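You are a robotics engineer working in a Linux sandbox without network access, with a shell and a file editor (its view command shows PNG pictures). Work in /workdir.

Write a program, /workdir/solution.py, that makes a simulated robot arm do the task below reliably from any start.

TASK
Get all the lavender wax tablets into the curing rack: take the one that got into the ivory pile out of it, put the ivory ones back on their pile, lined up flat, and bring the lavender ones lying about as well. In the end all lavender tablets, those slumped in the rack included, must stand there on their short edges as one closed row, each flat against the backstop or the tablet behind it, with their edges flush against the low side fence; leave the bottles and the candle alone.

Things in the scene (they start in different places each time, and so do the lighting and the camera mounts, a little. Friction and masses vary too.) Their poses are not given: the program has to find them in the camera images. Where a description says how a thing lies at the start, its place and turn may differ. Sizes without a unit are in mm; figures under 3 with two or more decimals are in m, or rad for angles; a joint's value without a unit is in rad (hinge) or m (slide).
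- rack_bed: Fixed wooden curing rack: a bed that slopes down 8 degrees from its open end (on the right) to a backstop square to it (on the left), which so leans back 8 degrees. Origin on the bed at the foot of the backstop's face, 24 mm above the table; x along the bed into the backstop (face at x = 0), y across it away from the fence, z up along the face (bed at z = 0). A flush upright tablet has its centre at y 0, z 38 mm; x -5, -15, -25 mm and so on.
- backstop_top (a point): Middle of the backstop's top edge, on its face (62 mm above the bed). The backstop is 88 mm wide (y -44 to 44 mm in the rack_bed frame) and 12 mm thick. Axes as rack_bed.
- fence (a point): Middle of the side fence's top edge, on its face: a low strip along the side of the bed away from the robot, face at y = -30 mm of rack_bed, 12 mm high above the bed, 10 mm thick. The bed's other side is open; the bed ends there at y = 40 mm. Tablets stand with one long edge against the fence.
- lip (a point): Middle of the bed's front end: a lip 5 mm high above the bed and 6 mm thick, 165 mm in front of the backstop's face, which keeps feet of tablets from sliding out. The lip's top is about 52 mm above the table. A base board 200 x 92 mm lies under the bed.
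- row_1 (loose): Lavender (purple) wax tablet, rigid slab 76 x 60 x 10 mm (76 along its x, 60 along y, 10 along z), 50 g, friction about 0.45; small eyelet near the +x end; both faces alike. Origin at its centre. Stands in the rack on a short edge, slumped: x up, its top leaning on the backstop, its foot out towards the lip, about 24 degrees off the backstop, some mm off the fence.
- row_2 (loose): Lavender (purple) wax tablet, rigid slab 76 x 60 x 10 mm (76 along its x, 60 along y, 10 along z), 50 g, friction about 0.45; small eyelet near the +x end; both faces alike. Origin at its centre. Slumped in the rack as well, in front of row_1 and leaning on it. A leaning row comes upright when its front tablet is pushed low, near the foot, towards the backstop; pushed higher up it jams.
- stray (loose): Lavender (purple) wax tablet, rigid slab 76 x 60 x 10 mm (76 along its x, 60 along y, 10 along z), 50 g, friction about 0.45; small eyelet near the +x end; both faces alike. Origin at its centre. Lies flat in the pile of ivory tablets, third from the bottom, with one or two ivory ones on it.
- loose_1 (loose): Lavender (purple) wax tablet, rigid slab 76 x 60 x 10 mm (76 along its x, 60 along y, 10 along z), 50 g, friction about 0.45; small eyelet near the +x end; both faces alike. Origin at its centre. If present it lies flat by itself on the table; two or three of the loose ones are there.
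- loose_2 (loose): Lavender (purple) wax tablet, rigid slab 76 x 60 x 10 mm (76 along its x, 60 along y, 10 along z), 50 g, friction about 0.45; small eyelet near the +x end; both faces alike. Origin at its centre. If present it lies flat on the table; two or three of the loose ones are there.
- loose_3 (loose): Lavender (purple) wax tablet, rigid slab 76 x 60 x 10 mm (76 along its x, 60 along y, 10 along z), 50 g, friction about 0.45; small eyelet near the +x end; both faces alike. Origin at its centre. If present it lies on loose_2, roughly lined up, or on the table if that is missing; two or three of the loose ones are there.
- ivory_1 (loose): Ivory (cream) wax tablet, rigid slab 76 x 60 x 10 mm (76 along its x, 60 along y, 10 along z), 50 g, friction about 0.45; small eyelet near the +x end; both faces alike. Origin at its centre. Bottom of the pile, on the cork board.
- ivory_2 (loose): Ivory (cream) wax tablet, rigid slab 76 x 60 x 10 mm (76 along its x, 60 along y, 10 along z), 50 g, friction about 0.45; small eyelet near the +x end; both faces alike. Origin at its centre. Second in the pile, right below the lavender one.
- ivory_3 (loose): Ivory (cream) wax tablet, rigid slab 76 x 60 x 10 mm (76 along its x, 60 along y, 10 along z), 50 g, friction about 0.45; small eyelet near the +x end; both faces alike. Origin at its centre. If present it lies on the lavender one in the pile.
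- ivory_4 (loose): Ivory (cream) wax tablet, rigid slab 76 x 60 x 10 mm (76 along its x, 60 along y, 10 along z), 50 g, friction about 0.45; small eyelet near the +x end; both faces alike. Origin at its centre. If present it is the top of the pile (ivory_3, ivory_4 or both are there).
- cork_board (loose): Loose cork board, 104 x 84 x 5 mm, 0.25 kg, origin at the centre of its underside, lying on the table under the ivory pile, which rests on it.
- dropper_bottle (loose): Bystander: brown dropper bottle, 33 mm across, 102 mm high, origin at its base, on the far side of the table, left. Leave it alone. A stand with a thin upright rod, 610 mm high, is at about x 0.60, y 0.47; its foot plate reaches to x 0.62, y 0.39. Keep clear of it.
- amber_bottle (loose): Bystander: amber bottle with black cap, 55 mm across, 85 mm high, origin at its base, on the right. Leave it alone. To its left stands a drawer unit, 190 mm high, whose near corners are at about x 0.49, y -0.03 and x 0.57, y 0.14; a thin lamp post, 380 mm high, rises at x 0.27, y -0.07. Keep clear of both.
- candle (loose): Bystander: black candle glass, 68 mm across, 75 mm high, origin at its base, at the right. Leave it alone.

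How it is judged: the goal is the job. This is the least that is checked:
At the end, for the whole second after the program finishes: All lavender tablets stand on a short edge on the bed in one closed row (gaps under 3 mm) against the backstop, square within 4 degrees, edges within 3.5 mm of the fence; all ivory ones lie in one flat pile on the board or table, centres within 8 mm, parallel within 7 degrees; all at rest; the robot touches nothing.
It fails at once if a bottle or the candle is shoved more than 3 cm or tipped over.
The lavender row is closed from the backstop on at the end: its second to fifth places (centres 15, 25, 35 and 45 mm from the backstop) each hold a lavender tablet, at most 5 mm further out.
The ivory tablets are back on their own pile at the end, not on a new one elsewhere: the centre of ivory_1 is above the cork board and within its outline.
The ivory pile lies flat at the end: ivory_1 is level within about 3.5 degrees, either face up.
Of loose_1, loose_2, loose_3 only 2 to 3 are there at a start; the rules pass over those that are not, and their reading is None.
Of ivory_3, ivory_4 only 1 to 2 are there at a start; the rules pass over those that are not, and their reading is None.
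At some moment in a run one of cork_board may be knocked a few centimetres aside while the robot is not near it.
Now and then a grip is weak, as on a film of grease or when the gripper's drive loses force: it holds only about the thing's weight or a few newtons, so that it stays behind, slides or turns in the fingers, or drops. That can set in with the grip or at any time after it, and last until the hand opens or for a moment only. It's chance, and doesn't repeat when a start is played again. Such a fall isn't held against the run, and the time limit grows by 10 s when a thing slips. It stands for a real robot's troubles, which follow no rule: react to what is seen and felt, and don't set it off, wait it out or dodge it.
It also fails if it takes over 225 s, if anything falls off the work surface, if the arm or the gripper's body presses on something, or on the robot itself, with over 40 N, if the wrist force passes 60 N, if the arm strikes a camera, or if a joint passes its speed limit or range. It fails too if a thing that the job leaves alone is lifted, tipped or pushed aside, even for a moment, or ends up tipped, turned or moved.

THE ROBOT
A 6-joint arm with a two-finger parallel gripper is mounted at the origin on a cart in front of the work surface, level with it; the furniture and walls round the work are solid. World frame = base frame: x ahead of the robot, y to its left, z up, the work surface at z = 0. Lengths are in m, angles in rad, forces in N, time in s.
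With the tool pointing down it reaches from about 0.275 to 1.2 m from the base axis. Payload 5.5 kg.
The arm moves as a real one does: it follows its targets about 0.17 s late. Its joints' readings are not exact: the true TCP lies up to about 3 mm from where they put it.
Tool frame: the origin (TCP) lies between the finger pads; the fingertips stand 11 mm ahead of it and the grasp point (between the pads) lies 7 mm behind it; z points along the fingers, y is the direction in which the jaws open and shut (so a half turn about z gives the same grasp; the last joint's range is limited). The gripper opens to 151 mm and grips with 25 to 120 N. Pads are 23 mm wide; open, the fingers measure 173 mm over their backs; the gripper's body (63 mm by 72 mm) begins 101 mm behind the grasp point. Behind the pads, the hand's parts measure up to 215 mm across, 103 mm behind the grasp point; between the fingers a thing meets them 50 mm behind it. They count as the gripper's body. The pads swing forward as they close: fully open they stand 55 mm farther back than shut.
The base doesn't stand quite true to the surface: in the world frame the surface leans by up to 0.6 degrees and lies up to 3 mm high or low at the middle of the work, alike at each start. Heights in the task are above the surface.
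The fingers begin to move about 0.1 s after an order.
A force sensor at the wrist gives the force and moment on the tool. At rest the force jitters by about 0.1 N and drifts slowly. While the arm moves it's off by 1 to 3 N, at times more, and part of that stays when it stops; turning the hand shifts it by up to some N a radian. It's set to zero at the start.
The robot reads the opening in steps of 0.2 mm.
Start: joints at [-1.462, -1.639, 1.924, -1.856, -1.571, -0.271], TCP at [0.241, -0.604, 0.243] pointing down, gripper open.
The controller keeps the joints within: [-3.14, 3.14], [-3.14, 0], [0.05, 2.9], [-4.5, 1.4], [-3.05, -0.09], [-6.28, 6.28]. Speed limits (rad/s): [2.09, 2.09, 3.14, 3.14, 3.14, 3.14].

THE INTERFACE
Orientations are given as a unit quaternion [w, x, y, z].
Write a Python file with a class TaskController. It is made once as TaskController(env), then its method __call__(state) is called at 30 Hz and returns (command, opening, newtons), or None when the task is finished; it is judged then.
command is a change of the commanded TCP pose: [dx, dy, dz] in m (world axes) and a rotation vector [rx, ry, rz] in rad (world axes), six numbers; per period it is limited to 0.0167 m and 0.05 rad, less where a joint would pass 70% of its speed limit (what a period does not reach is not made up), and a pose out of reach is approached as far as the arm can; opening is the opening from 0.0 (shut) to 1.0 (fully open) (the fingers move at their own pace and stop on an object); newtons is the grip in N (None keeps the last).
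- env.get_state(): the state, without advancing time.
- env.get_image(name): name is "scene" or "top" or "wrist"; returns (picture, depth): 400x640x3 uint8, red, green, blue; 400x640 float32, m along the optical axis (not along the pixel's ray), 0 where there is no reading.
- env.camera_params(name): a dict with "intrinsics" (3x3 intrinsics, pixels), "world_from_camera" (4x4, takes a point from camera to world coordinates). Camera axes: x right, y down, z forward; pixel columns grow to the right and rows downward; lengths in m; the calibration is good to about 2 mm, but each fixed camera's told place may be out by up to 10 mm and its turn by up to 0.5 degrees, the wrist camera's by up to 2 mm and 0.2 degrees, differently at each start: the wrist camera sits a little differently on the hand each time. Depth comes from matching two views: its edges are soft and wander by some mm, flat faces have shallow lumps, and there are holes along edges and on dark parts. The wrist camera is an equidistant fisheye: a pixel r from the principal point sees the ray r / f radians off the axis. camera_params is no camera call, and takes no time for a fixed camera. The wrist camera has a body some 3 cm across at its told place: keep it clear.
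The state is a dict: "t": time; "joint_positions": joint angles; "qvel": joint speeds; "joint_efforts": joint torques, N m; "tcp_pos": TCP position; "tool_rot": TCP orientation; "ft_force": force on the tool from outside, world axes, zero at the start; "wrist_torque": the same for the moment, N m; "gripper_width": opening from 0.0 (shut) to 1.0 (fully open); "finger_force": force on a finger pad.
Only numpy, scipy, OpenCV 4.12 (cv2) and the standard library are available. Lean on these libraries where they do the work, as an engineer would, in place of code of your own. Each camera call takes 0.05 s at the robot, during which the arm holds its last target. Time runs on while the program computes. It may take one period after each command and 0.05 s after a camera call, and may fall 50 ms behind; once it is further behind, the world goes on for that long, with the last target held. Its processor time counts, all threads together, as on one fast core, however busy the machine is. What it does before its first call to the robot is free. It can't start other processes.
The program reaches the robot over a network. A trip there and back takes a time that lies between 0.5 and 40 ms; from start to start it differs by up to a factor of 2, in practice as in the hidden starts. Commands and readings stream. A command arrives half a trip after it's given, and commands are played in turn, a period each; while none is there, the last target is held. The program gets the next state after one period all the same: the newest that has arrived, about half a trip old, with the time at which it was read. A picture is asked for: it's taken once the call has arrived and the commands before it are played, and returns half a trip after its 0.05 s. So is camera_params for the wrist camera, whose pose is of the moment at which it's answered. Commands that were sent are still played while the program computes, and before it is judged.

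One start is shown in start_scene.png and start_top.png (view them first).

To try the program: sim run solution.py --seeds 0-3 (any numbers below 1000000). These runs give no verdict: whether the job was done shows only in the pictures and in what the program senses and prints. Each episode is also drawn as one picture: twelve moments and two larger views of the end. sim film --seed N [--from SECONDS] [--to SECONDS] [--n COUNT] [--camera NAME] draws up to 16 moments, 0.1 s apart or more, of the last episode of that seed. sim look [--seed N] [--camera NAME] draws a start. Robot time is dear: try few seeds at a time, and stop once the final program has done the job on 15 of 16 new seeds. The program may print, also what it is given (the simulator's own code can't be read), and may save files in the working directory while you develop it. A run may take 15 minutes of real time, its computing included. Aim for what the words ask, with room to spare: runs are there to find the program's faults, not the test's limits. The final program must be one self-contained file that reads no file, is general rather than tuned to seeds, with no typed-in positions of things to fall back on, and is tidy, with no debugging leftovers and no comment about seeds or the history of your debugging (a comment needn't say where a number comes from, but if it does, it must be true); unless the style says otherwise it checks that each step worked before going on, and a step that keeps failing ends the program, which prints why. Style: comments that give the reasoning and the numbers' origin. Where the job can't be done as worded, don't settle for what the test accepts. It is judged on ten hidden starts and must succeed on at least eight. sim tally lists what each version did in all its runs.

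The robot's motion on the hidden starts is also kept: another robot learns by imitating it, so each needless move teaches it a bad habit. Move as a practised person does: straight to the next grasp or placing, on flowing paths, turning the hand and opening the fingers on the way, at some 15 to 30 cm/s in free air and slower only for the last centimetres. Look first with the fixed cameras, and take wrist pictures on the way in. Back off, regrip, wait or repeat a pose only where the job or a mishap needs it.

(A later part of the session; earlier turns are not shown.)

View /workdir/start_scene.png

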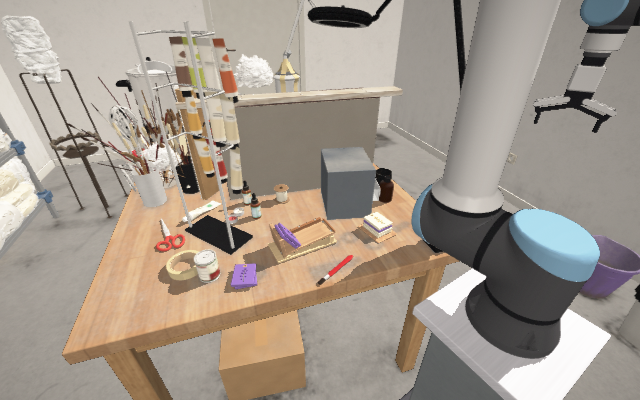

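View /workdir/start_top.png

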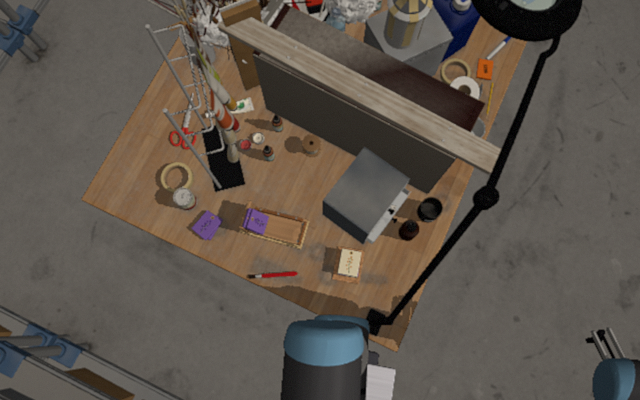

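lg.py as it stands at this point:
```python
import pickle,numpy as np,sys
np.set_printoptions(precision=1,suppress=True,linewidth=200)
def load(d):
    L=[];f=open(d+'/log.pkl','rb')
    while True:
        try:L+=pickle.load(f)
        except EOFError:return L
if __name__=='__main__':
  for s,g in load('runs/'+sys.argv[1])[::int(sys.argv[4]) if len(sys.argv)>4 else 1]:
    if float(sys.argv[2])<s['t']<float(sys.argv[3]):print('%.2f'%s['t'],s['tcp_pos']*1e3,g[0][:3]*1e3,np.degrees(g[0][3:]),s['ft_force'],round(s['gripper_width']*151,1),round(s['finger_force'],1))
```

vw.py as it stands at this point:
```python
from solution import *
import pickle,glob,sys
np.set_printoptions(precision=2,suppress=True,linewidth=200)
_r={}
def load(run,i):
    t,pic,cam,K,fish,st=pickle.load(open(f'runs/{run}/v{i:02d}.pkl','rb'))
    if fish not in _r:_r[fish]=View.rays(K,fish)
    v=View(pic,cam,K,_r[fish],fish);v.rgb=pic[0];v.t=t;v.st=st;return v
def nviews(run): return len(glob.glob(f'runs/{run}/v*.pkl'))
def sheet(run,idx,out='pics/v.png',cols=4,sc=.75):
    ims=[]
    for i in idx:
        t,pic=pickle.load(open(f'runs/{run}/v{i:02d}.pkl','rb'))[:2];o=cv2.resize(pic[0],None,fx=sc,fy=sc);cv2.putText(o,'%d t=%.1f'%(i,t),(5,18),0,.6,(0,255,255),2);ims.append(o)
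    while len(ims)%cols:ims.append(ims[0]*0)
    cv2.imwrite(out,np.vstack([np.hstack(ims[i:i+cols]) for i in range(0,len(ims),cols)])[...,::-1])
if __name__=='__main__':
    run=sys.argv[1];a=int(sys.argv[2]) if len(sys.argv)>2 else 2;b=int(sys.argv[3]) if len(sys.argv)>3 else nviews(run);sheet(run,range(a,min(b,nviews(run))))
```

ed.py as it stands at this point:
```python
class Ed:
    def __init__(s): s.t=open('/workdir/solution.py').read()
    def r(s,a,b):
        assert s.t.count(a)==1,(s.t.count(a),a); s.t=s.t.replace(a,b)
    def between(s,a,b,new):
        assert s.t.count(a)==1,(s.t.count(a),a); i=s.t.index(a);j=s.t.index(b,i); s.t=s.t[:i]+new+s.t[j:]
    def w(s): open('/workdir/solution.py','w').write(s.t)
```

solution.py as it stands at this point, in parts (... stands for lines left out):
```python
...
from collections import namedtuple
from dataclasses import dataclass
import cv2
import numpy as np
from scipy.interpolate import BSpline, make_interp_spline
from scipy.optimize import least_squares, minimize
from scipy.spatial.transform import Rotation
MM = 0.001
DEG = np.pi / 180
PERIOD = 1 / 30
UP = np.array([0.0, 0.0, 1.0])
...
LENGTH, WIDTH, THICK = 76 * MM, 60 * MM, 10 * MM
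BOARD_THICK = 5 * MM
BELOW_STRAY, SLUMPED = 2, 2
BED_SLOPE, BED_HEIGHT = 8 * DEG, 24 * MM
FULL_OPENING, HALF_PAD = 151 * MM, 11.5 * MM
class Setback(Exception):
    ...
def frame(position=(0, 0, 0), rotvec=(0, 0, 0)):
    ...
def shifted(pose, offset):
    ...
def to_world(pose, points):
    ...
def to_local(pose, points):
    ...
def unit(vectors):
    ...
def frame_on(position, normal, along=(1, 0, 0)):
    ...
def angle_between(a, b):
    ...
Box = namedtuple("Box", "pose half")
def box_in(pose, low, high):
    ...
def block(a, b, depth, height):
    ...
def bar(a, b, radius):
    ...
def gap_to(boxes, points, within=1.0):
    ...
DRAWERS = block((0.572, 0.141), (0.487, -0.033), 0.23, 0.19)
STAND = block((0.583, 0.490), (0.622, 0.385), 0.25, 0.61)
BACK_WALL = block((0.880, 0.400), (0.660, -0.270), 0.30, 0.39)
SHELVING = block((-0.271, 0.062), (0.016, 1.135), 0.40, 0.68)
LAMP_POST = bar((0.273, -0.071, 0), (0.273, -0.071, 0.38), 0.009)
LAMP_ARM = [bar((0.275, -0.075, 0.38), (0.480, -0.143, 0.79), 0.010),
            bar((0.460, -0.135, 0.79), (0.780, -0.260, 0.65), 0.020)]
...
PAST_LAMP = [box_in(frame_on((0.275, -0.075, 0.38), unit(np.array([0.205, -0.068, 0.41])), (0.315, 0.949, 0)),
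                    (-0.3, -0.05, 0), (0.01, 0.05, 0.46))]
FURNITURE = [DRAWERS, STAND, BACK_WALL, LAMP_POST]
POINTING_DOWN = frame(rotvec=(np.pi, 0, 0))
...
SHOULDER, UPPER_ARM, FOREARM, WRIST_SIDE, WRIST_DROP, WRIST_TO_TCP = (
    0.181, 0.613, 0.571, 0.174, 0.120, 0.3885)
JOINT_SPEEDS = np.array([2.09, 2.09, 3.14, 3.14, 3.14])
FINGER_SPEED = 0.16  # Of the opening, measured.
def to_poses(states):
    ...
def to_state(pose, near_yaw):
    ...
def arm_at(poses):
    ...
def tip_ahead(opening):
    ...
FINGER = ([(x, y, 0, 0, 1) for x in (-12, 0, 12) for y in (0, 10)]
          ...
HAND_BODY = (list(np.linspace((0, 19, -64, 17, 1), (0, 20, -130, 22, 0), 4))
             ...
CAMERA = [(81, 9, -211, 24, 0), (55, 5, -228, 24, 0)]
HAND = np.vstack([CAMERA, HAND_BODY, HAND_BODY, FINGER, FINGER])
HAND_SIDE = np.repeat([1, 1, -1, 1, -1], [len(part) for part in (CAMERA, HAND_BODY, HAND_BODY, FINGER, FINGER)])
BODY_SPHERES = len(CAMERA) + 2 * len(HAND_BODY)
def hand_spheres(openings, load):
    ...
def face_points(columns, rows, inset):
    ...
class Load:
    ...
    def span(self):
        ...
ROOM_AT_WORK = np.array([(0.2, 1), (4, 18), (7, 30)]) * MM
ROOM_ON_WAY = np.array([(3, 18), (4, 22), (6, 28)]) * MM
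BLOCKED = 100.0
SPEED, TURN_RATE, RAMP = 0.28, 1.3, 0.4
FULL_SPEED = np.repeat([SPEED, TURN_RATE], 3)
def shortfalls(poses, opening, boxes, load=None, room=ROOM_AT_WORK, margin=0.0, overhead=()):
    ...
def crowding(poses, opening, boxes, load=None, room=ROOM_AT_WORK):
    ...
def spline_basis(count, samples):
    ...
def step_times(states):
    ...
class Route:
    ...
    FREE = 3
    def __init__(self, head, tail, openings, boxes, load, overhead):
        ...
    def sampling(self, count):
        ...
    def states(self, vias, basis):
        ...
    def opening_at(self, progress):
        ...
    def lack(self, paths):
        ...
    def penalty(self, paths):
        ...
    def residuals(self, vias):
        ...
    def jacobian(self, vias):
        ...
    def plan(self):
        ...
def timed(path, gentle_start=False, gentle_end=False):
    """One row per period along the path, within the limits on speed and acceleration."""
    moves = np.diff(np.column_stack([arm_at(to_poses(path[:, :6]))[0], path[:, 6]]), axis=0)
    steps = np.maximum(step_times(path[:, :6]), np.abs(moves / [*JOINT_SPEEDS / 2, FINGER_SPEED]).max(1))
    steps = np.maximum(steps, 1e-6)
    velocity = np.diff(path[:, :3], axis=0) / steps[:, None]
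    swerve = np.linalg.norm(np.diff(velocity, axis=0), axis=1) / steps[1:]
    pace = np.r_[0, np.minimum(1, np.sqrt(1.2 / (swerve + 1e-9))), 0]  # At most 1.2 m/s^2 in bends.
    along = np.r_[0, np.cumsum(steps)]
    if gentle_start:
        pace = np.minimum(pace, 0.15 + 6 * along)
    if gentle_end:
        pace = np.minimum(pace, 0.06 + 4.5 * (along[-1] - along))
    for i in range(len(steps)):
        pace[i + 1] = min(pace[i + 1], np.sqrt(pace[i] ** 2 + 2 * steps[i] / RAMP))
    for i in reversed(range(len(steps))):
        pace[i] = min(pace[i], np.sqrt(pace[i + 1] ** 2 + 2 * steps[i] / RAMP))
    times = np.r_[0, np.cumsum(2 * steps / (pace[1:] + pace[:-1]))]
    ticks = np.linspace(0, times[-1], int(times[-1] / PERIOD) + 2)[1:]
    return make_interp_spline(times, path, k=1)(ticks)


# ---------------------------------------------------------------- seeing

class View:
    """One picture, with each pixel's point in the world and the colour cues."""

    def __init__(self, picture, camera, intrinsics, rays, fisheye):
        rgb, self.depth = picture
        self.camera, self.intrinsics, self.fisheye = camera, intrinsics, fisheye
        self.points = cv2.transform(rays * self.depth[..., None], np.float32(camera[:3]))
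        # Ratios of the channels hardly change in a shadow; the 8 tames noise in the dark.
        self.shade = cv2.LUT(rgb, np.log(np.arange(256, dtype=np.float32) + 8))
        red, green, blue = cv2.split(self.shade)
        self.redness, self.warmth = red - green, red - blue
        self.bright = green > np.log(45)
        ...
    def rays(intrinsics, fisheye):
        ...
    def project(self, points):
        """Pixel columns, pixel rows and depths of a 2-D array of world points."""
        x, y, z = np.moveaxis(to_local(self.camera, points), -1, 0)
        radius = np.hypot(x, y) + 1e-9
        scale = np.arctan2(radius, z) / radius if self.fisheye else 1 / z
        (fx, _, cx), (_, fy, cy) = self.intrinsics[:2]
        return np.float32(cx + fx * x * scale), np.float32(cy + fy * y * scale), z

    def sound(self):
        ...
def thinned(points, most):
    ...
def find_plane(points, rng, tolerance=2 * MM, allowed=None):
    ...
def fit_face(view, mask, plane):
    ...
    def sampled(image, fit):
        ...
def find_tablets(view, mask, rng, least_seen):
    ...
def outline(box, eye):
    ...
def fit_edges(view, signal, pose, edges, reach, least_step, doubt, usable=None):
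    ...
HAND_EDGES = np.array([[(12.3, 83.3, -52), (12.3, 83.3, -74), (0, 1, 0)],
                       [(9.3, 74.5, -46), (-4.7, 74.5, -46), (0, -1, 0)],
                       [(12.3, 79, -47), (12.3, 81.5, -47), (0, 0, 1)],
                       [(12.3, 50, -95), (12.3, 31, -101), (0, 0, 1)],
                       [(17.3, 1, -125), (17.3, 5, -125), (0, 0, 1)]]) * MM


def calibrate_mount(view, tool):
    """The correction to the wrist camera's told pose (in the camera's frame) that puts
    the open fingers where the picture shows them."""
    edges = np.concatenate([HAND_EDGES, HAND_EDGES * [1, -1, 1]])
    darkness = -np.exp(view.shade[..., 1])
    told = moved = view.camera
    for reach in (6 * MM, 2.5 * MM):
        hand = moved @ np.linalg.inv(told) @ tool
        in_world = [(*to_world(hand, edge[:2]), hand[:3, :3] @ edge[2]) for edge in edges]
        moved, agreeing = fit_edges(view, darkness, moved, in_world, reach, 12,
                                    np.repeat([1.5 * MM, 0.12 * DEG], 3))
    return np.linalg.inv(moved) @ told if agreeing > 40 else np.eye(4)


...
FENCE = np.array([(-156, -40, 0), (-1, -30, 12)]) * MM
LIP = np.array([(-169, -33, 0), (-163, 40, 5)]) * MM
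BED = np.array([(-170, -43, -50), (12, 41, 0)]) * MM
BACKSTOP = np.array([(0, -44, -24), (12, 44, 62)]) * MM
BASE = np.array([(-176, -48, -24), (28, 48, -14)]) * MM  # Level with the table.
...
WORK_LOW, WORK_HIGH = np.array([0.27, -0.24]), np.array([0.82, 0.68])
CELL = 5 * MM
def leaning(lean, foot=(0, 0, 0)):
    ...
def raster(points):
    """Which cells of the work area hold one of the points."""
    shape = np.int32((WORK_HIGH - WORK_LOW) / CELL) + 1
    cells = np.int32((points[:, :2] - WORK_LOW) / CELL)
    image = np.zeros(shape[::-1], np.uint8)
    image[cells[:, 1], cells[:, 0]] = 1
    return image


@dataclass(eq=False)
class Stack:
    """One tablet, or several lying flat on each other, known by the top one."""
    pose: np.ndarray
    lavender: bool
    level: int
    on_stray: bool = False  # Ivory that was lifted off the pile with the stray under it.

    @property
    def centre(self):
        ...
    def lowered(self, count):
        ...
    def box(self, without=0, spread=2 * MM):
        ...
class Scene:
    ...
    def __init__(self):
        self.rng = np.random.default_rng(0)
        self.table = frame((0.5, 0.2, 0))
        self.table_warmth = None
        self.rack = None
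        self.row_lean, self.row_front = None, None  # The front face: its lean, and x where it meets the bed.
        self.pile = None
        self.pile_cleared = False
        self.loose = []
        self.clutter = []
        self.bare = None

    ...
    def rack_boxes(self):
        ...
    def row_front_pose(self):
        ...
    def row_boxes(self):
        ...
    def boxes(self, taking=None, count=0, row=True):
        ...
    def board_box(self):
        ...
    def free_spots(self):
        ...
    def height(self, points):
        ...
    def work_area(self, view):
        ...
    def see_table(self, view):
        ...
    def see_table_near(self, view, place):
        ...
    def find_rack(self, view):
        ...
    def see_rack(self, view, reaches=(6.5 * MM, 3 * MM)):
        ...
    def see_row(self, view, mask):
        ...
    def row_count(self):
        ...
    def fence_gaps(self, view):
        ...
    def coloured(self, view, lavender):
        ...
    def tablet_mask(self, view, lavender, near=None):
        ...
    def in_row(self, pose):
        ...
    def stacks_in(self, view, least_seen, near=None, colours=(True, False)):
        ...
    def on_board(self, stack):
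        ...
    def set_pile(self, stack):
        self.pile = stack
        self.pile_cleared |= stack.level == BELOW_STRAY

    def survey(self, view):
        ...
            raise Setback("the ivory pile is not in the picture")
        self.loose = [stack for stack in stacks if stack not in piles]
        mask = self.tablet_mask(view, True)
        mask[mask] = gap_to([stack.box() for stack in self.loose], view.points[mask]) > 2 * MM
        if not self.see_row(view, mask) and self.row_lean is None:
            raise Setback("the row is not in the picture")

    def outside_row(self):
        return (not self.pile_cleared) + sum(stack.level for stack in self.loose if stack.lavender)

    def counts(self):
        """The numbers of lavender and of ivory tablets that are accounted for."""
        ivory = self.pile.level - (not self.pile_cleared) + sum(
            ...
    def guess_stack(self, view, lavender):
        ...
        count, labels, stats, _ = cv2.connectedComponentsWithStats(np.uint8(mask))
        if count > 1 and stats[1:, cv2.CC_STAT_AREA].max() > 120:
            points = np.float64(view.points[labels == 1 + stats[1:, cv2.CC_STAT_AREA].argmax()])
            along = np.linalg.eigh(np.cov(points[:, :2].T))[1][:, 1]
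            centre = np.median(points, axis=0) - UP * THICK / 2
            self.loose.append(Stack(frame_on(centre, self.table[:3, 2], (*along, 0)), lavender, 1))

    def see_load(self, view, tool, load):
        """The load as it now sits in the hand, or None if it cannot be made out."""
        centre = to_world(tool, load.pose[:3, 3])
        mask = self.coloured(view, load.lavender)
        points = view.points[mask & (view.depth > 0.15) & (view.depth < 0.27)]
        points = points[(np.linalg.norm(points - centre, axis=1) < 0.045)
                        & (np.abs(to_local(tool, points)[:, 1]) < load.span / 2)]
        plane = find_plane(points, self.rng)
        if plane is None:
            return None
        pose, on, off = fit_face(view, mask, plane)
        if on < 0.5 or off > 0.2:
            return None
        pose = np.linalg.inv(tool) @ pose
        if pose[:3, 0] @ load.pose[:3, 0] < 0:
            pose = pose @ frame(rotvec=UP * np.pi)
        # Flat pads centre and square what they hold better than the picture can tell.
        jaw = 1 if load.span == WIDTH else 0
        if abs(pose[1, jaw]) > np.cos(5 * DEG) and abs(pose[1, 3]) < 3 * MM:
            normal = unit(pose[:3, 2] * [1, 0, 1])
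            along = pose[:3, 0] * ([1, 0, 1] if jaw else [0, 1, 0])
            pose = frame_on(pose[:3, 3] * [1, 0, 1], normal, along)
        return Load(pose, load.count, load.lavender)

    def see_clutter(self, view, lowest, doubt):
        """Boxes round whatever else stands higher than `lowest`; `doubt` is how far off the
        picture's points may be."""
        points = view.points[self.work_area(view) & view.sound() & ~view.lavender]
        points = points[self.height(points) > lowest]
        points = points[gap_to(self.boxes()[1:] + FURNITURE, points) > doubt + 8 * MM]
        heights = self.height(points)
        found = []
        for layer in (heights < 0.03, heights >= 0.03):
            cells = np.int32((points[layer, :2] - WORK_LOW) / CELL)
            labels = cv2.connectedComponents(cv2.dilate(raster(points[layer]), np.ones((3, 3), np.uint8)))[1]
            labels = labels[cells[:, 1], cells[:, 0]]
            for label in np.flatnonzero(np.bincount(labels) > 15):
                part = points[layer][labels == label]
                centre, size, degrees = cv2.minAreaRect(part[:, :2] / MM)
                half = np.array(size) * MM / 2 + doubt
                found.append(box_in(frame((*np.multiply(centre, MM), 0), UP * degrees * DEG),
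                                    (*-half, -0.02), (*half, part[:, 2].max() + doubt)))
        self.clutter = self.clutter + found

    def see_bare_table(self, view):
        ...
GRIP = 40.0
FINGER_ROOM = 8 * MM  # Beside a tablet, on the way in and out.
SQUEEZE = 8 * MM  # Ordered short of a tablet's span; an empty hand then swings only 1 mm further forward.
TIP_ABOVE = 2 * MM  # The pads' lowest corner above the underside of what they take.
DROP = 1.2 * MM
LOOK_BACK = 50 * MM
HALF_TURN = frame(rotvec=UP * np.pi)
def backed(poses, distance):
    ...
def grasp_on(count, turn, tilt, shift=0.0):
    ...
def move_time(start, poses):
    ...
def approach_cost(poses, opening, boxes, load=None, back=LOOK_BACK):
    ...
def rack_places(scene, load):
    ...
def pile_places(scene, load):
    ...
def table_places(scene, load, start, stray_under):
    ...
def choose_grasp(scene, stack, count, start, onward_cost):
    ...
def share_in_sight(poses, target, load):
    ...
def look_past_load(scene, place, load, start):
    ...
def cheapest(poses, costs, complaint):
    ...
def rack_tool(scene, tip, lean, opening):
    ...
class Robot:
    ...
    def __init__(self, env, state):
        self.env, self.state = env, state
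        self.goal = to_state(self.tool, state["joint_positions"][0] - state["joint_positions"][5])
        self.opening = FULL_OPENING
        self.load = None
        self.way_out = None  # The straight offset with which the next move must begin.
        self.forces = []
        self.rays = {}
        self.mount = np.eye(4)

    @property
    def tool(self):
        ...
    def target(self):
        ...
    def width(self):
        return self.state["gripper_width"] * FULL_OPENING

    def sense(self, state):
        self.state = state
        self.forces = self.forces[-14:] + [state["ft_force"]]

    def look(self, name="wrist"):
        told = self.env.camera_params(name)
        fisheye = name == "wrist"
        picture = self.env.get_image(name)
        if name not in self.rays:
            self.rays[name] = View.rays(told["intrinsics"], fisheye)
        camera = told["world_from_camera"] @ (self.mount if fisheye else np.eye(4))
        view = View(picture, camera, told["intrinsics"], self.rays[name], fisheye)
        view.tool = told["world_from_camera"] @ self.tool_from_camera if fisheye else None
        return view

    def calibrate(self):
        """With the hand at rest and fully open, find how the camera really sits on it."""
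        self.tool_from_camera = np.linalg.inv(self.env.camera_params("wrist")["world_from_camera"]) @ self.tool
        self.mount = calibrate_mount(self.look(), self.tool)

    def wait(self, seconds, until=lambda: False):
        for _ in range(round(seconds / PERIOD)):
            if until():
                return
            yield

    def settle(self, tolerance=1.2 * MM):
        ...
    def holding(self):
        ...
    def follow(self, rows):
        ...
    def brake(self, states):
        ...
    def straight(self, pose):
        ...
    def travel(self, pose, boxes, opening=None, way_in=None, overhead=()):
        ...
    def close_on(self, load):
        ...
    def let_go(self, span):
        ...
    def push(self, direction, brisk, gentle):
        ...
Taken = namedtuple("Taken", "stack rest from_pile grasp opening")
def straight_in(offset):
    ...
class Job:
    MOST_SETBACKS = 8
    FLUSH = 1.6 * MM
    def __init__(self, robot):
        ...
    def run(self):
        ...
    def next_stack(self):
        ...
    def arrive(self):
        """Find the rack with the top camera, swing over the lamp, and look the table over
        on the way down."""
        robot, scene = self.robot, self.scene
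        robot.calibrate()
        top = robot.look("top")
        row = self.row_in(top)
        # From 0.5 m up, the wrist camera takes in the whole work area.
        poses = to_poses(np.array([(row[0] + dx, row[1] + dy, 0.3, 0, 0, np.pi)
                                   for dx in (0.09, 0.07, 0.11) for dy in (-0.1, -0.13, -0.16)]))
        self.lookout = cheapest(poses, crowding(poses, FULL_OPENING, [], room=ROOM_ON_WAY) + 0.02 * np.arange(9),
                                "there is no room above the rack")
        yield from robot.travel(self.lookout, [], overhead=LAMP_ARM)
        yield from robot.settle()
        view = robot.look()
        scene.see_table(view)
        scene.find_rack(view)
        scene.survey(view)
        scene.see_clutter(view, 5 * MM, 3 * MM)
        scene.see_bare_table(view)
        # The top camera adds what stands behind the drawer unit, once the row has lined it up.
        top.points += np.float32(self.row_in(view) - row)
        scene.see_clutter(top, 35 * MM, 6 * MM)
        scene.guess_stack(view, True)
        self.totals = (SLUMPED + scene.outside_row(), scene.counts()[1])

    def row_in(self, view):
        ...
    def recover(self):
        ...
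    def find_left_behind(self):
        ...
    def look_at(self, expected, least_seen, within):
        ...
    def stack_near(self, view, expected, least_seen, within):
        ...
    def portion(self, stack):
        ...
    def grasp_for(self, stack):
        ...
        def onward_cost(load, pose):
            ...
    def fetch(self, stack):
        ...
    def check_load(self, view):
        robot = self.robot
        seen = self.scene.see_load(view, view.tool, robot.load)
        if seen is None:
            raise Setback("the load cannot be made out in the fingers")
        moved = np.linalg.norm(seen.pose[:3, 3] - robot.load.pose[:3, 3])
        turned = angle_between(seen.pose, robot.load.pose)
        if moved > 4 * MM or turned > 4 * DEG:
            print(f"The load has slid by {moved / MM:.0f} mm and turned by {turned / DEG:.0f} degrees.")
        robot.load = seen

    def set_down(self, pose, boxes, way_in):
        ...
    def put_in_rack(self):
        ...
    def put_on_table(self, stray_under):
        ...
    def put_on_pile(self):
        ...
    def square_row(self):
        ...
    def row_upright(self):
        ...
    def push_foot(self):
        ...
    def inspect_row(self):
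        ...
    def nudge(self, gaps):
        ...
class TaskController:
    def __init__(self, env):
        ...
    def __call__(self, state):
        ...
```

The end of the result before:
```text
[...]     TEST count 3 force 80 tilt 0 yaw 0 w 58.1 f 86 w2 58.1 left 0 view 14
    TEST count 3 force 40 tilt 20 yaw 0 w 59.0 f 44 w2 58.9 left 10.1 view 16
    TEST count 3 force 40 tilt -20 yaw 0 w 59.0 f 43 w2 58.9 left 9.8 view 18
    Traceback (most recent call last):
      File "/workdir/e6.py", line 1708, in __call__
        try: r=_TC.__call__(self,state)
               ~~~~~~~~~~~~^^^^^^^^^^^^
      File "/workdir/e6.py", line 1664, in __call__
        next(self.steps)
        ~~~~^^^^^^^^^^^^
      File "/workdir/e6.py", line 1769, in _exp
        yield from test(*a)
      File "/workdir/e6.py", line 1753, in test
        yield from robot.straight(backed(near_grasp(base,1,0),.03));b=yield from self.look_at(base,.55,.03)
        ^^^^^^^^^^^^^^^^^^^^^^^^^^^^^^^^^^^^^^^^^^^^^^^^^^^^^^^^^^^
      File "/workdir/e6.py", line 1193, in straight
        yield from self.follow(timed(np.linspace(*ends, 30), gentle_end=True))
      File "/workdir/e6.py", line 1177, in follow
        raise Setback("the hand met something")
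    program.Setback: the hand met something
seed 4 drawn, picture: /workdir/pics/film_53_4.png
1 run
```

```bash
cd /workdir && grep stack_near runs/113747/ev.txt | cut -c1-200; python3 lg.py 113747 50.5 54 3; python3 vw.py 113747 7 19
```

View /workdir/pics/v.png

```text
7.9 stack_near [51ms] (([653.3, 244.6, 2.4], 56.0, 0.3, 'L', 1), ([653.6, 243.0, 1.6], 56.9, 0.3, 'L', 1))
9.8 stack_near [39ms] (([471.5, 497.2, 11.2], 140.7, 0.3, 'L', 2), ([468.3, 500.3, 10.4], 142.0, 0.3, 'L', 2))
16.9 stack_near [38ms] (([468.3, 500.3, 0.4], 142.0, 0.3, 'L', 1), ([471.5, 500.2, 0.3], 133.0, 0.3, 'L', 1))
25.9 stack_near [47ms] (([653.5, 243.1, 21.6], 56.9, 0.3, 'L', 3), ([654.1, 243.6, 21.6], 57.0, 0.3, 'L', 3))
26.7 stack_near [47ms] (([654.1, 243.6, 21.6], 57.0, 0.3, 'L', 3), ([654.3, 243.5, 21.6], 57.8, 0.3, 'L', 3))
31.8 stack_near [43ms] (([654.3, 243.5, 21.6], 57.8, 0.3, 'L', 3), ([653.8, 243.2, 21.4], 57.5, 0.3, 'L', 3))
36.9 stack_near [55ms] (([653.8, 243.2, 21.4], 57.5, 0.3, 'L', 3), ([654.1, 243.0, 21.5], 56.9, 0.3, 'L', 3))
42.0 stack_near [43ms] (([654.1, 243.0, 21.5], 56.9, 0.3, 'L', 3), ([654.5, 242.8, 21.4], 56.4, 0.3, 'L', 3))
47.5 stack_near [47ms] (([654.5, 242.8, 21.4], 56.4, 0.3, 'L', 3), ([654.5, 242.2, 21.6], 55.8, 0.3, 'L', 3))
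50.56 [637.2 217.   22.5] [639.  219.4  22.5] [-16.8  11.2  55.8] [ 4.4  0.7 -1.7] 58.9 44.7
50.66 [638.1 218.4  22.5] [643.9 226.5  22.5] [-16.8  11.2  55.8] [ 4.3  0.  -1.7] 58.9 44.7
50.76 [641.2 222.8  22.5] [647.8 232.3  22.5] [-16.8  11.2  55.8] [ 4.5  0.2 -1.1] 58.9 44.7
50.86 [645.  228.3  22.5] [650.3 236.1  22.5] [-16.8  11.2  55.8] [ 5.2  1.  -1.4] 58.9 44.7
50.96 [648.2 232.9  22.5] [652.  238.5  22.5] [-16.8  11.2  55.8] [ 5.   1.1 -1.9] 58.9 44.7
51.06 [650.5 236.3  22.5] [652.8 239.7  22.5] [-16.8  11.2  55.8] [ 5.4  0.9 -1.3] 58.9 44.7
51.16 [651.9 238.4  22.5] [653. 240.  21.] [-16.8  11.2  55.8] [ 4.9  1.2 -1. ] 58.9 44.7
51.26 [652.7 239.5  21.6] [653.  240.   15.4] [-16.8  11.2  55.8] [ 4.9  1.6 -0.7] 58.9 44.7
51.36 [653.  239.8  18.2] [653.  240.   11.5] [-16.8  11.2  55.8] [ 4.5  1.3 -0.8] 58.9 44.7
51.46 [652.9 239.9  14.2] [653. 240.   9.] [-16.8  11.2  55.8] [ 4.5  1.2 -1.4] 58.9 44.8
51.56 [652.9 240.   11.1] [653.  240.    8.2] [-16.8  11.2  55.8] [ 4.8  0.4 -1.7] 58.9 44.8
51.66 [653.3 240.   10.1] [653.  240.    8.2] [-16.8  11.2  55.8] [-3.7  1.3 27.9] 58.9 47.2
51.76 [653.6 240.   10. ] [653.  240.    8.2] [-16.8  11.2  55.8] [-3.8  0.3 31. ] 58.9 47.4
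51.86 [653.8 240.   10. ] [653.  240.    8.2] [-16.8  11.2  55.8] [-4.7  0.1 32.8] 58.9 47.6
51.96 [653.8 240.   10. ] [653.  240.    8.2] [-16.8  11.2  55.8] [-4.6  0.  33.4] 58.9 47.6
52.06 [653.8 240.   10. ] [653.  240.    8.2] [-16.8  11.2  55.8] [-4.8  0.1 33.7] 58.9 47.6
52.16 [653.8 240.   10. ] [653.  240.    8.2] [-16.8  11.2  55.8] [-4.9  0.2 33.5] 58.9 47.7
52.26 [653.8 240.   10. ] [653.  240.    8.2] [-16.8  11.2  55.8] [-4.6  0.1 33.7] 58.9 47.7
52.36 [653.8 240.   10. ] [653.  240.    8.2] [-16.8  11.2  55.8] [-5.2  0.2 33.7] 58.9 47.7
52.46 [653.9 240.1   9.8] [653.  240.    8.2] [-16.8  11.2  55.8] [ 6.   1.  -0.1] 61.4 0.0
52.56 [653.1 240.    8.4] [653.  240.    8.2] [-16.8  11.2  55.8] [ 4.2  0.6 -0.6] 75.4 0.0
```

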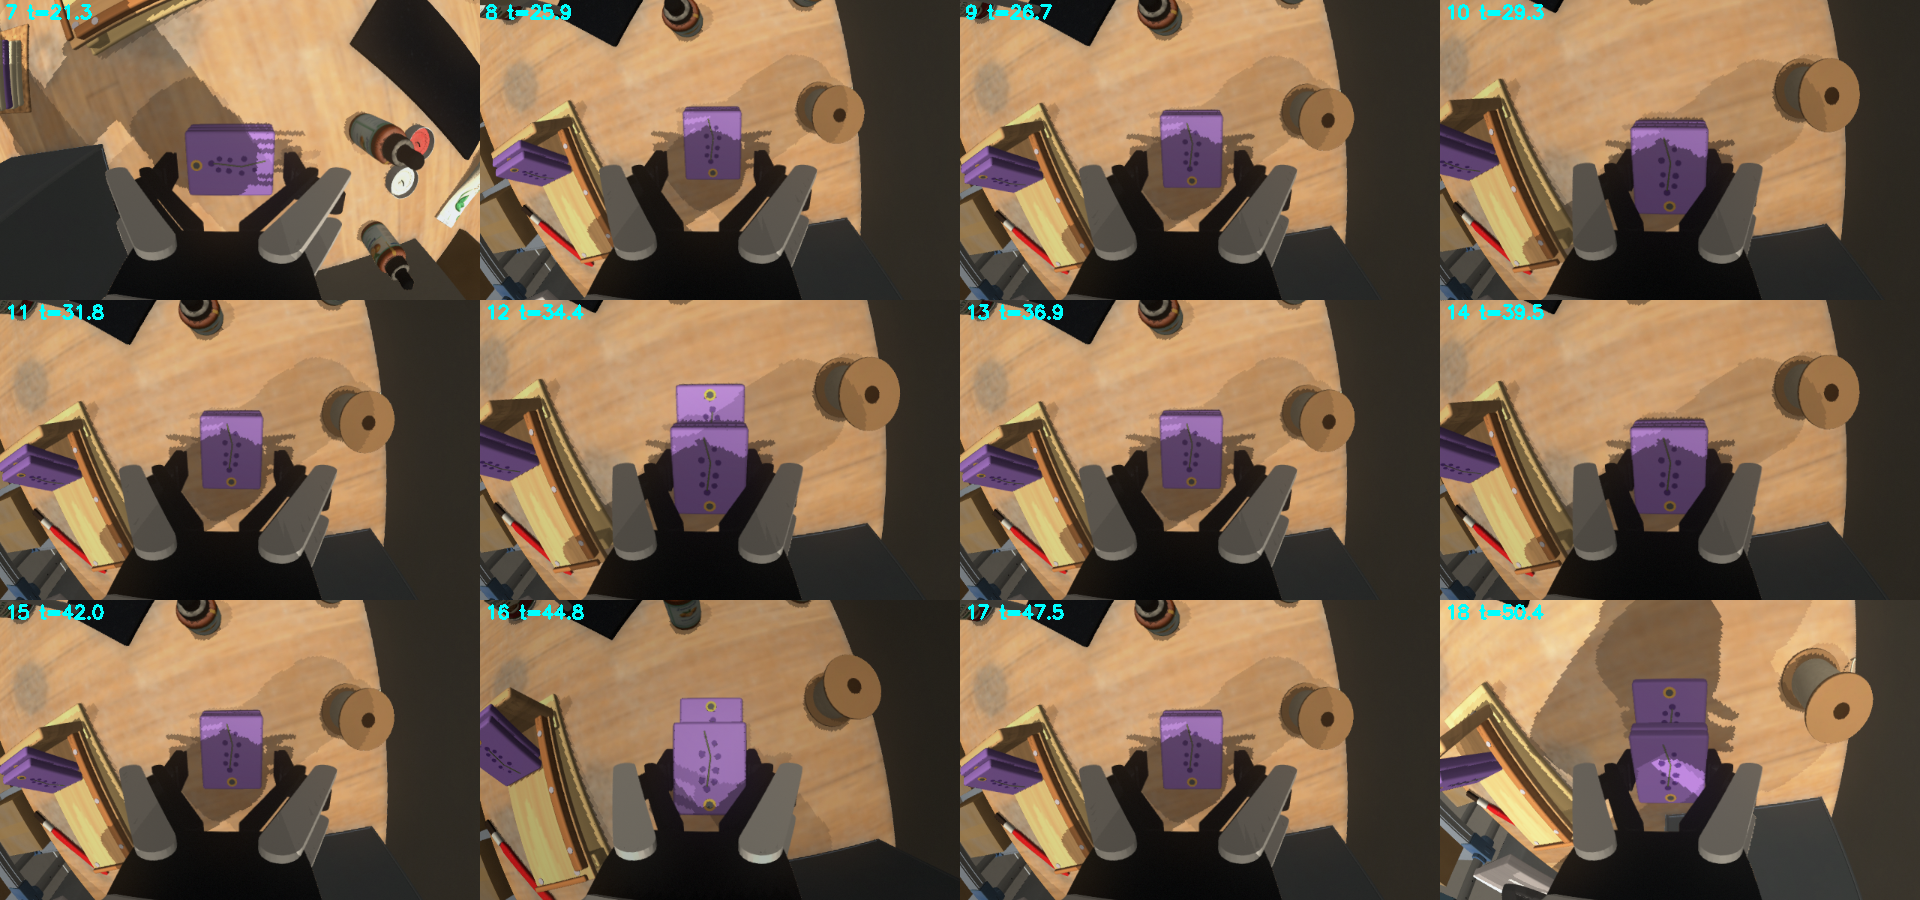

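```bash
cd /workdir && cat > j1.py <<'E'
from solution import *
import pickle
np.set_printoptions(precision=1,suppress=True,linewidth=220)
J=pickle.load(open('cases/jobs.pkl','rb'))
run,t,scene,goal,tot=[j for j in J if j[0]=='s4'][-1]
start=scene.row_front-5*MM;print(t,start,scene.row_lean/DEG,scene.pile.centre)
boxes=scene.boxes(row=False)
for lean in np.array([6,10,14,18,22])*DEG:
    p=rack_tool(scene,(start-HALF_PAD*np.cos(lean),MM,2.5*MM+HALF_PAD*np.sin(lean)),lean,0)
    P=np.array([p,backed(p,.025),backed(p,.05),shifted(p,scene.rack[:3,0]*(-.06-start))]);print(lean/DEG,shortfalls(P,0,boxes).tolist().__repr__()[:0],shortfalls(P,0,boxes).ravel(),p[:3,3]*1e3)
    c,r=hand_spheres(np.zeros(1),None);w=to_world(p,c[0]);print('   ',[round(float((gap_to([b],w)-r).min()*1e3)) for b in boxes])
E
python3 j1.py; grep -E "see_row|choose|push|gaps" runs/s2/ev.txt runs/s3/ev.txt | cut -c1-200
```

```text
86.875 -0.12232765304287943 37.24562685502396 [0.4 0.1 0. ]
6.0  [27.2  0.   0.   0.   0.   0.   0.   0.   0.   0.   0.   0.  10.3  0.2  0.   0. ] [457.7 235.3  54.6]
    [46, 21, 17, 2, 122, 36, 434, 307, 74, 267, 285, 239, 282, 310, 407, 404, 367, 287, 262, 222, 284, -21, 105, 93]
10.0  [27.2  0.   0.   0.   0.   0.   0.   0.   0.   0.   0.   0.  10.2  0.2  0.   0. ] [457.5 234.7  55.4]
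    [47, 21, 16, 2, 122, 37, 421, 308, 74, 268, 287, 242, 282, 310, 410, 390, 354, 273, 263, 225, 288, -21, 106, 93]
14.0  [27.1  0.   0.   0.   0.   0.   0.   0.   0.   0.   0.   0.  10.3  0.2  0.   0. ] [457.5 234.2  56.1]
    [47, 21, 16, 2, 122, 37, 408, 297, 74, 268, 289, 244, 282, 310, 410, 377, 341, 258, 264, 228, 289, -21, 105, 94]
18.0  [26.9  0.   0.   0.   0.   0.   0.   0.   0.   0.   0.2  0.  10.7  0.1  0.   0. ] [457.4 233.8  56.7]
    [47, 21, 16, 2, 122, 36, 395, 283, 74, 268, 291, 244, 282, 310, 410, 363, 328, 244, 264, 231, 288, -21, 105, 94]
22.0  [26.8  0.   0.1  0.   0.   0.   0.   0.   0.   0.   0.5  0.  11.1  0.2  0.   0. ] [457.3 233.5  57.3]
    [47, 21, 16, 2, 122, 36, 381, 268, 74, 269, 293, 244, 282, 310, 410, 350, 315, 230, 265, 234, 288, -20, 104, 94]
runs/s2/ev.txt:6.6 see_row [8ms] (True, 26.2, -53.2, 2)
runs/s2/ev.txt:6.6 choose_grasp [198ms] (([-17.4, -0.0, -1.5], 30.0, 1, 0.06), [-16.7, -25.2, -33.1])
runs/s2/ev.txt:9.9 choose_grasp [187ms] (([-3.1, 0.0, 10.7], 50.0, 1, 0.06), [-27.9, -41.7, -33.5])
runs/s2/ev.txt:15.1 see_row [11ms] (True, 27.4, -65.5, 3)
runs/s2/ev.txt:15.1 choose_grasp [187ms] (([-3.1, 0.0, 10.7], 50.0, 1, 0.06), [-27.9, -41.7, -33.5])
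runs/s2/ev.txt:17.8 choose_grasp [169ms] (([-10.9, 0.0, 1.5], 50.0, 1, 0.06), [-21.0, -45.5, -24.5])
runs/s2/ev.txt:23.8 see_row [15ms] (True, 28.5, -78.4, 4)
runs/s2/ev.txt:23.8 choose_grasp [101ms] (([-1.9, -0.0, -14.8], -15.0, 3, 0.06), [14.6, 1.7, -83.4])
runs/s2/ev.txt:26.4 choose_grasp [87ms] (([-1.9, 0.0, -14.8], -15.0, 3, 0.06), [14.7, 1.2, -85.2])
runs/s2/ev.txt:38.0 see_row [8ms] (True, 28.3, -78.5, 4)
runs/s2/ev.txt:38.0 choose_grasp [251ms] (([3.2, 0.0, 4.5], -15.0, 1, 0.06), [14.7, 1.4, -84.5])
runs/s2/ev.txt:41.7 choose_grasp [206ms] (([3.2, -0.0, 4.5], -15.0, 1, 0.06), [14.7, 1.1, -85.6])
runs/s2/ev.txt:47.5 see_row [7ms] (True, 28.7, -92.4, 5)
runs/s2/ev.txt:47.5 choose_grasp [131ms] (([3.8, 0.0, 13.8], -10.0, 0, 0.06), [9.7, 0.7, -85.6])
runs/s2/ev.txt:50.7 choose_grasp [446ms] (([2.0, 0.0, 4.0], -10.0, 1, 0.06), [5.0, 8.4, -31.5])
runs/s2/ev.txt:54.0 choose_grasp [252ms] (([2.0, 0.0, 4.0], -10.0, 1, 0.06), [4.8, 8.5, -30.6])
runs/s2/ev.txt:59.7 choose_grasp [425ms] (([2.0, 0.0, 4.0], -10.0, 1, 0.06), [4.8, 8.5, -30.6])
runs/s2/ev.txt:63.4 choose_grasp [306ms] (([2.0, 0.0, 4.0], -10.0, 1, 0.06), [4.8, 8.5, -30.5])
runs/s2/ev.txt:73.7 push True brisk 44.4 went 38.9 [0.0, 7.5, 6.7, 5.0, 4.7, 4.7, 6.2, 6.3, 6.4, 5.9, 6.1, 5.8, 6.0, 6.0, 6.1, 5.7, 6.1]
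runs/s2/ev.txt:75.3 see_row [7ms] (True, 6.1, -56.4, 5)
runs/s2/ev.txt:75.3 fence_gaps [0ms] [8.0, 8.0, 5.8, 4.4, 2.4]
runs/s2/ev.txt:77.7 push True brisk 8.4 went 10.1 [0.0, 0.0, -0.2, 0.4, 0.5, 0.5, 0.1, 0.5, 11.3]
runs/s2/ev.txt:79.3 see_row [11ms] (True, 0.3, -49.8, 5)
runs/s2/ev.txt:79.3 fence_gaps [0ms] [8.2, 7.8, 6.2, 4.2, 2.2]
runs/s2/ev.txt:81.5 push True brisk 9.2 went 11.1 [0.0, 0.5, 0.2, 0.7, 1.0, 0.5, 0.7, 0.9, 7.1]
runs/s2/ev.txt:82.9 see_row [7ms] (True, 0.2, -49.7, 5)
runs/s2/ev.txt:82.9 fence_gaps [3ms] [-0.6, 0.4, -0.2, -0.0, 0.2]
runs/s3/ev.txt:6.6 see_row [8ms] (True, 27.1, -53.5, 2)
runs/s3/ev.txt:6.6 choose_grasp [419ms] (([-8.2, 0.0, 4.0], 35.0, 1, 0.06), [-8.4, -34.2, -13.2])
runs/s3/ev.txt:10.0 choose_grasp [337ms] (([-8.2, 0.0, 4.0], 35.0, 1, 0.06), [-8.8, -34.1, -13.8])
runs/s3/ev.txt:14.6 see_row [11ms] (True, 30.7, -70.6, 3)
runs/s3/ev.txt:14.6 choose_grasp [367ms] (([-8.2, 0.0, 4.0], 35.0, 1, 0.06), [13.4, -32.3, 23.3])
runs/s3/ev.txt:17.9 choose_grasp [327ms] (([-8.2, 0.0, 4.0], 35.0, 1, 0.06), [12.8, -32.5, 22.1])
runs/s3/ev.txt:23.2 see_row [12ms] (True, 33.3, -87.1, 4)
runs/s3/ev.txt:23.2 choose_grasp [109ms] (([-2.0, 0.0, -7.9], 30.0, 2, 0.076), [-29.3, -8.2, -74.3])
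runs/s3/ev.txt:25.3 choose_grasp [112ms] (([-2.0, -0.0, -7.9], 30.0, 2, 0.076), [-29.2, -8.3, -74.1])
runs/s3/ev.txt:30.7 choose_grasp [366ms] (([-5.8, 0.0, 1.0], 25.0, 1, 0.076), [-12.7, 21.6, -150.5])
runs/s3/ev.txt:37.7 choose_grasp [351ms] (([-9.2, 0.0, 3.4], 40.0, 1, 0.06), [-35.2, -19.9, -60.3])
runs/s3/ev.txt:41.8 choose_grasp [227ms] (([-9.2, 0.0, 3.4], 40.0, 1, 0.06), [-34.9, -20.4, -59.6])
runs/s3/ev.txt:46.1 see_row [15ms] (True, 34.8, -100.9, 5)
runs/s3/ev.txt:49.9 push True brisk 52.9 went 55.0 [0.0, 0.3, 0.5, 0.2, -0.4, 0.1, 0.5, 0.4, 0.5, 0.2, 0.8, 1.0, 1.2, 0.6, 0.6, 1.5, 1.2, 1.1, 1.0, 0.5, 0.4, 0.7, 0.5, 0.6, 10.3]
runs/s3/ev.txt:51.5 see_row [7ms] (True, -0.2, -48.9, 5)
runs/s3/ev.txt:51.5 fence_gaps [0ms] [6.0, 5.2, 3.2, 1.2, 0.6]
runs/s3/ev.txt:53.6 push True brisk 7.0 went 8.6 [0.0, 0.1, 0.2, 0.7, 0.6, 0.4, 0.7, 7.7]
runs/s3/ev.txt:55.0 see_row [12ms] (True, -0.0, -49.2, 5)
runs/s3/ev.txt:55.0 fence_gaps [0ms] [-0.2, -0.0, 0.2, 0.4, 0.4]
```

```bash
cd /workdir && cat > x6.py <<'E'
from ed import Ed
e=Ed()
# view
e.r('''    """One picture, with each pixel's point in the world and the colour cues."""

    def __init__(self, picture, camera, intrinsics, rays, fisheye):
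        rgb, self.depth = picture
        self.camera, self.intrinsics, self.fisheye = camera, intrinsics, fisheye
''','''    """One picture, with each pixel's point in the world and the colour cues. A picture
    from the wrist's fisheye comes with the `tool` pose at which it was taken."""

    def __init__(self, picture, camera, intrinsics, rays, tool):
        rgb, self.depth = picture
        self.camera, self.intrinsics, self.tool = camera, intrinsics, tool
''')
e.r("scale = np.arctan2(radius, z) / radius if self.fisheye else 1 / z","scale = 1 / z if self.tool is None else np.arctan2(radius, z) / radius")
e.r("def calibrate_mount(view, tool):","def calibrate_mount(view):")
e.r("hand = moved @ np.linalg.inv(told) @ tool","hand = moved @ np.linalg.inv(told) @ view.tool")
e.between('''    def look(self, name="wrist"):''','''    def wait(self''','''    def look(self, name="wrist"):
        told = self.env.camera_params(name)
        picture = self.env.get_image(name)
        camera, tool = told["world_from_camera"], None
        if name == "wrist":
            camera, tool = camera @ self.mount, camera @ self.tool_in_camera
        if name not in self.rays:
            self.rays[name] = View.rays(told["intrinsics"], fisheye=name == "wrist")
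        return View(picture, camera, told["intrinsics"], self.rays[name], tool)

''')
e.r("""        self.mount = np.eye(4)

""","""        self.tool_in_camera = np.linalg.inv(env.camera_params("wrist")["world_from_camera"]) @ self.tool
        self.mount = np.eye(4)
        self.mount = calibrate_mount(self.look())  # The hand starts at rest and fully open.

""")
e.r("        robot.calibrate()\n","")
e.r("def see_load(self, view, tool, load):\n        \"\"\"The load as it now sits in the hand, or None if it cannot be made out.\"\"\"\n","def see_load(self, view, load):\n        \"\"\"The load as it now sits in the hand, or None if it cannot be made out.\"\"\"\n        tool = view.tool\n")
e.r("see_load(view, view.tool, robot.load)","see_load(view, robot.load)")
# stack / scene
e.r('''    on_stray: bool = False  # Ivory that was lifted off the pile with the stray under it.
''','''    on_stray: bool = False  # Ivory that was lifted off the pile with the stray under it.
    paired: bool = False  # Two ivory tablets that left the pile together.
''')
e.r('''        self.pile_cleared = False
        self.loose''','''        self.pile_cleared = False
        self.lined_up = BELOW_STRAY  # So many of the pile's tablets can stay as they lie.
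        self.loose''')
e.r('''        self.pile = stack
        self.pile_cleared |= stack.level == BELOW_STRAY
''','''        self.pile = stack
        self.lined_up = min(self.lined_up, stack.level)
        self.pile_cleared = not stack.lavender and (self.pile_cleared or stack.level == BELOW_STRAY)
''')
e.between("    def outside_row(self):","    def see_load(",'''    def counts(self, in_row):
        """The numbers of lavender and of ivory tablets that are accounted for."""
        strays = (not self.pile_cleared) + sum(stack.on_stray for stack in self.loose)
        lavender = sum(stack.level for stack in self.loose if stack.lavender) + strays
        return np.array([in_row + lavender, sum(stack.level for stack in self.loose + [self.pile]) - lavender])

    def unexplained(self, points, doubt):
        """Which points are off the furniture, and not over anything that is known."""
        below = points - np.outer(self.height(points) - 3 * MM, UP)
        known = self.rack_boxes() + [stack.box() for stack in self.loose] + [self.board_box()]
        return (gap_to(known, below) > doubt) & (gap_to(FURNITURE, points) > doubt)

    def guess_stack(self, view, lavender, doubt):
        """Take the largest unexplained patch of a colour for a tablet, to be looked at closely."""
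        mask = self.tablet_mask(view, lavender)
        points = view.points[mask]
        over_table = self.unexplained(points, doubt) & (gap_to(self.clutter, points) > 0)
        on_rack = (gap_to(self.rack_boxes(), points) < 0.02) & (gap_to(self.boxes()[6:], points) > doubt)
        mask[mask] = over_table | on_rack
        count, labels, stats, _ = cv2.connectedComponentsWithStats(np.uint8(mask))
        if count > 1 and stats[1:, cv2.CC_STAT_AREA].max() > 100:
            points = np.float64(view.points[labels == 1 + stats[1:, cv2.CC_STAT_AREA].argmax()])
            along = np.linalg.eigh(np.cov(points[:, :2].T))[1][:, 1]
            centre = np.median(points, axis=0) - UP * THICK / 2
            level = 1 + (abs(self.height(centre) - 1.5 * THICK) < 4 * MM)
            self.loose.append(Stack(frame_on(centre, self.table[:3, 2], (*along, 0)), lavender, level))

''')
e.r('''        points = points[gap_to(self.boxes()[1:] + FURNITURE, points) > doubt + 8 * MM]
''','''        points = points[self.unexplained(points, 3 * doubt + 2 * MM)]
''')
e.w()
E
python3 x6.py; grep -n "boxes()\[" solution.py
```

```text
897:        on_rack = (gap_to(self.rack_boxes(), points) < 0.02) & (gap_to(self.boxes()[6:], points) > doubt)
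1007:    cost = approach_cost(poses, WIDTH + 2 * FINGER_ROOM, boxes + scene.rack_boxes()[:2], back=45 * MM)
1516:        view = yield from self.set_down(pose, scene.boxes()[:1] + scene.row_boxes(), way_in)
```

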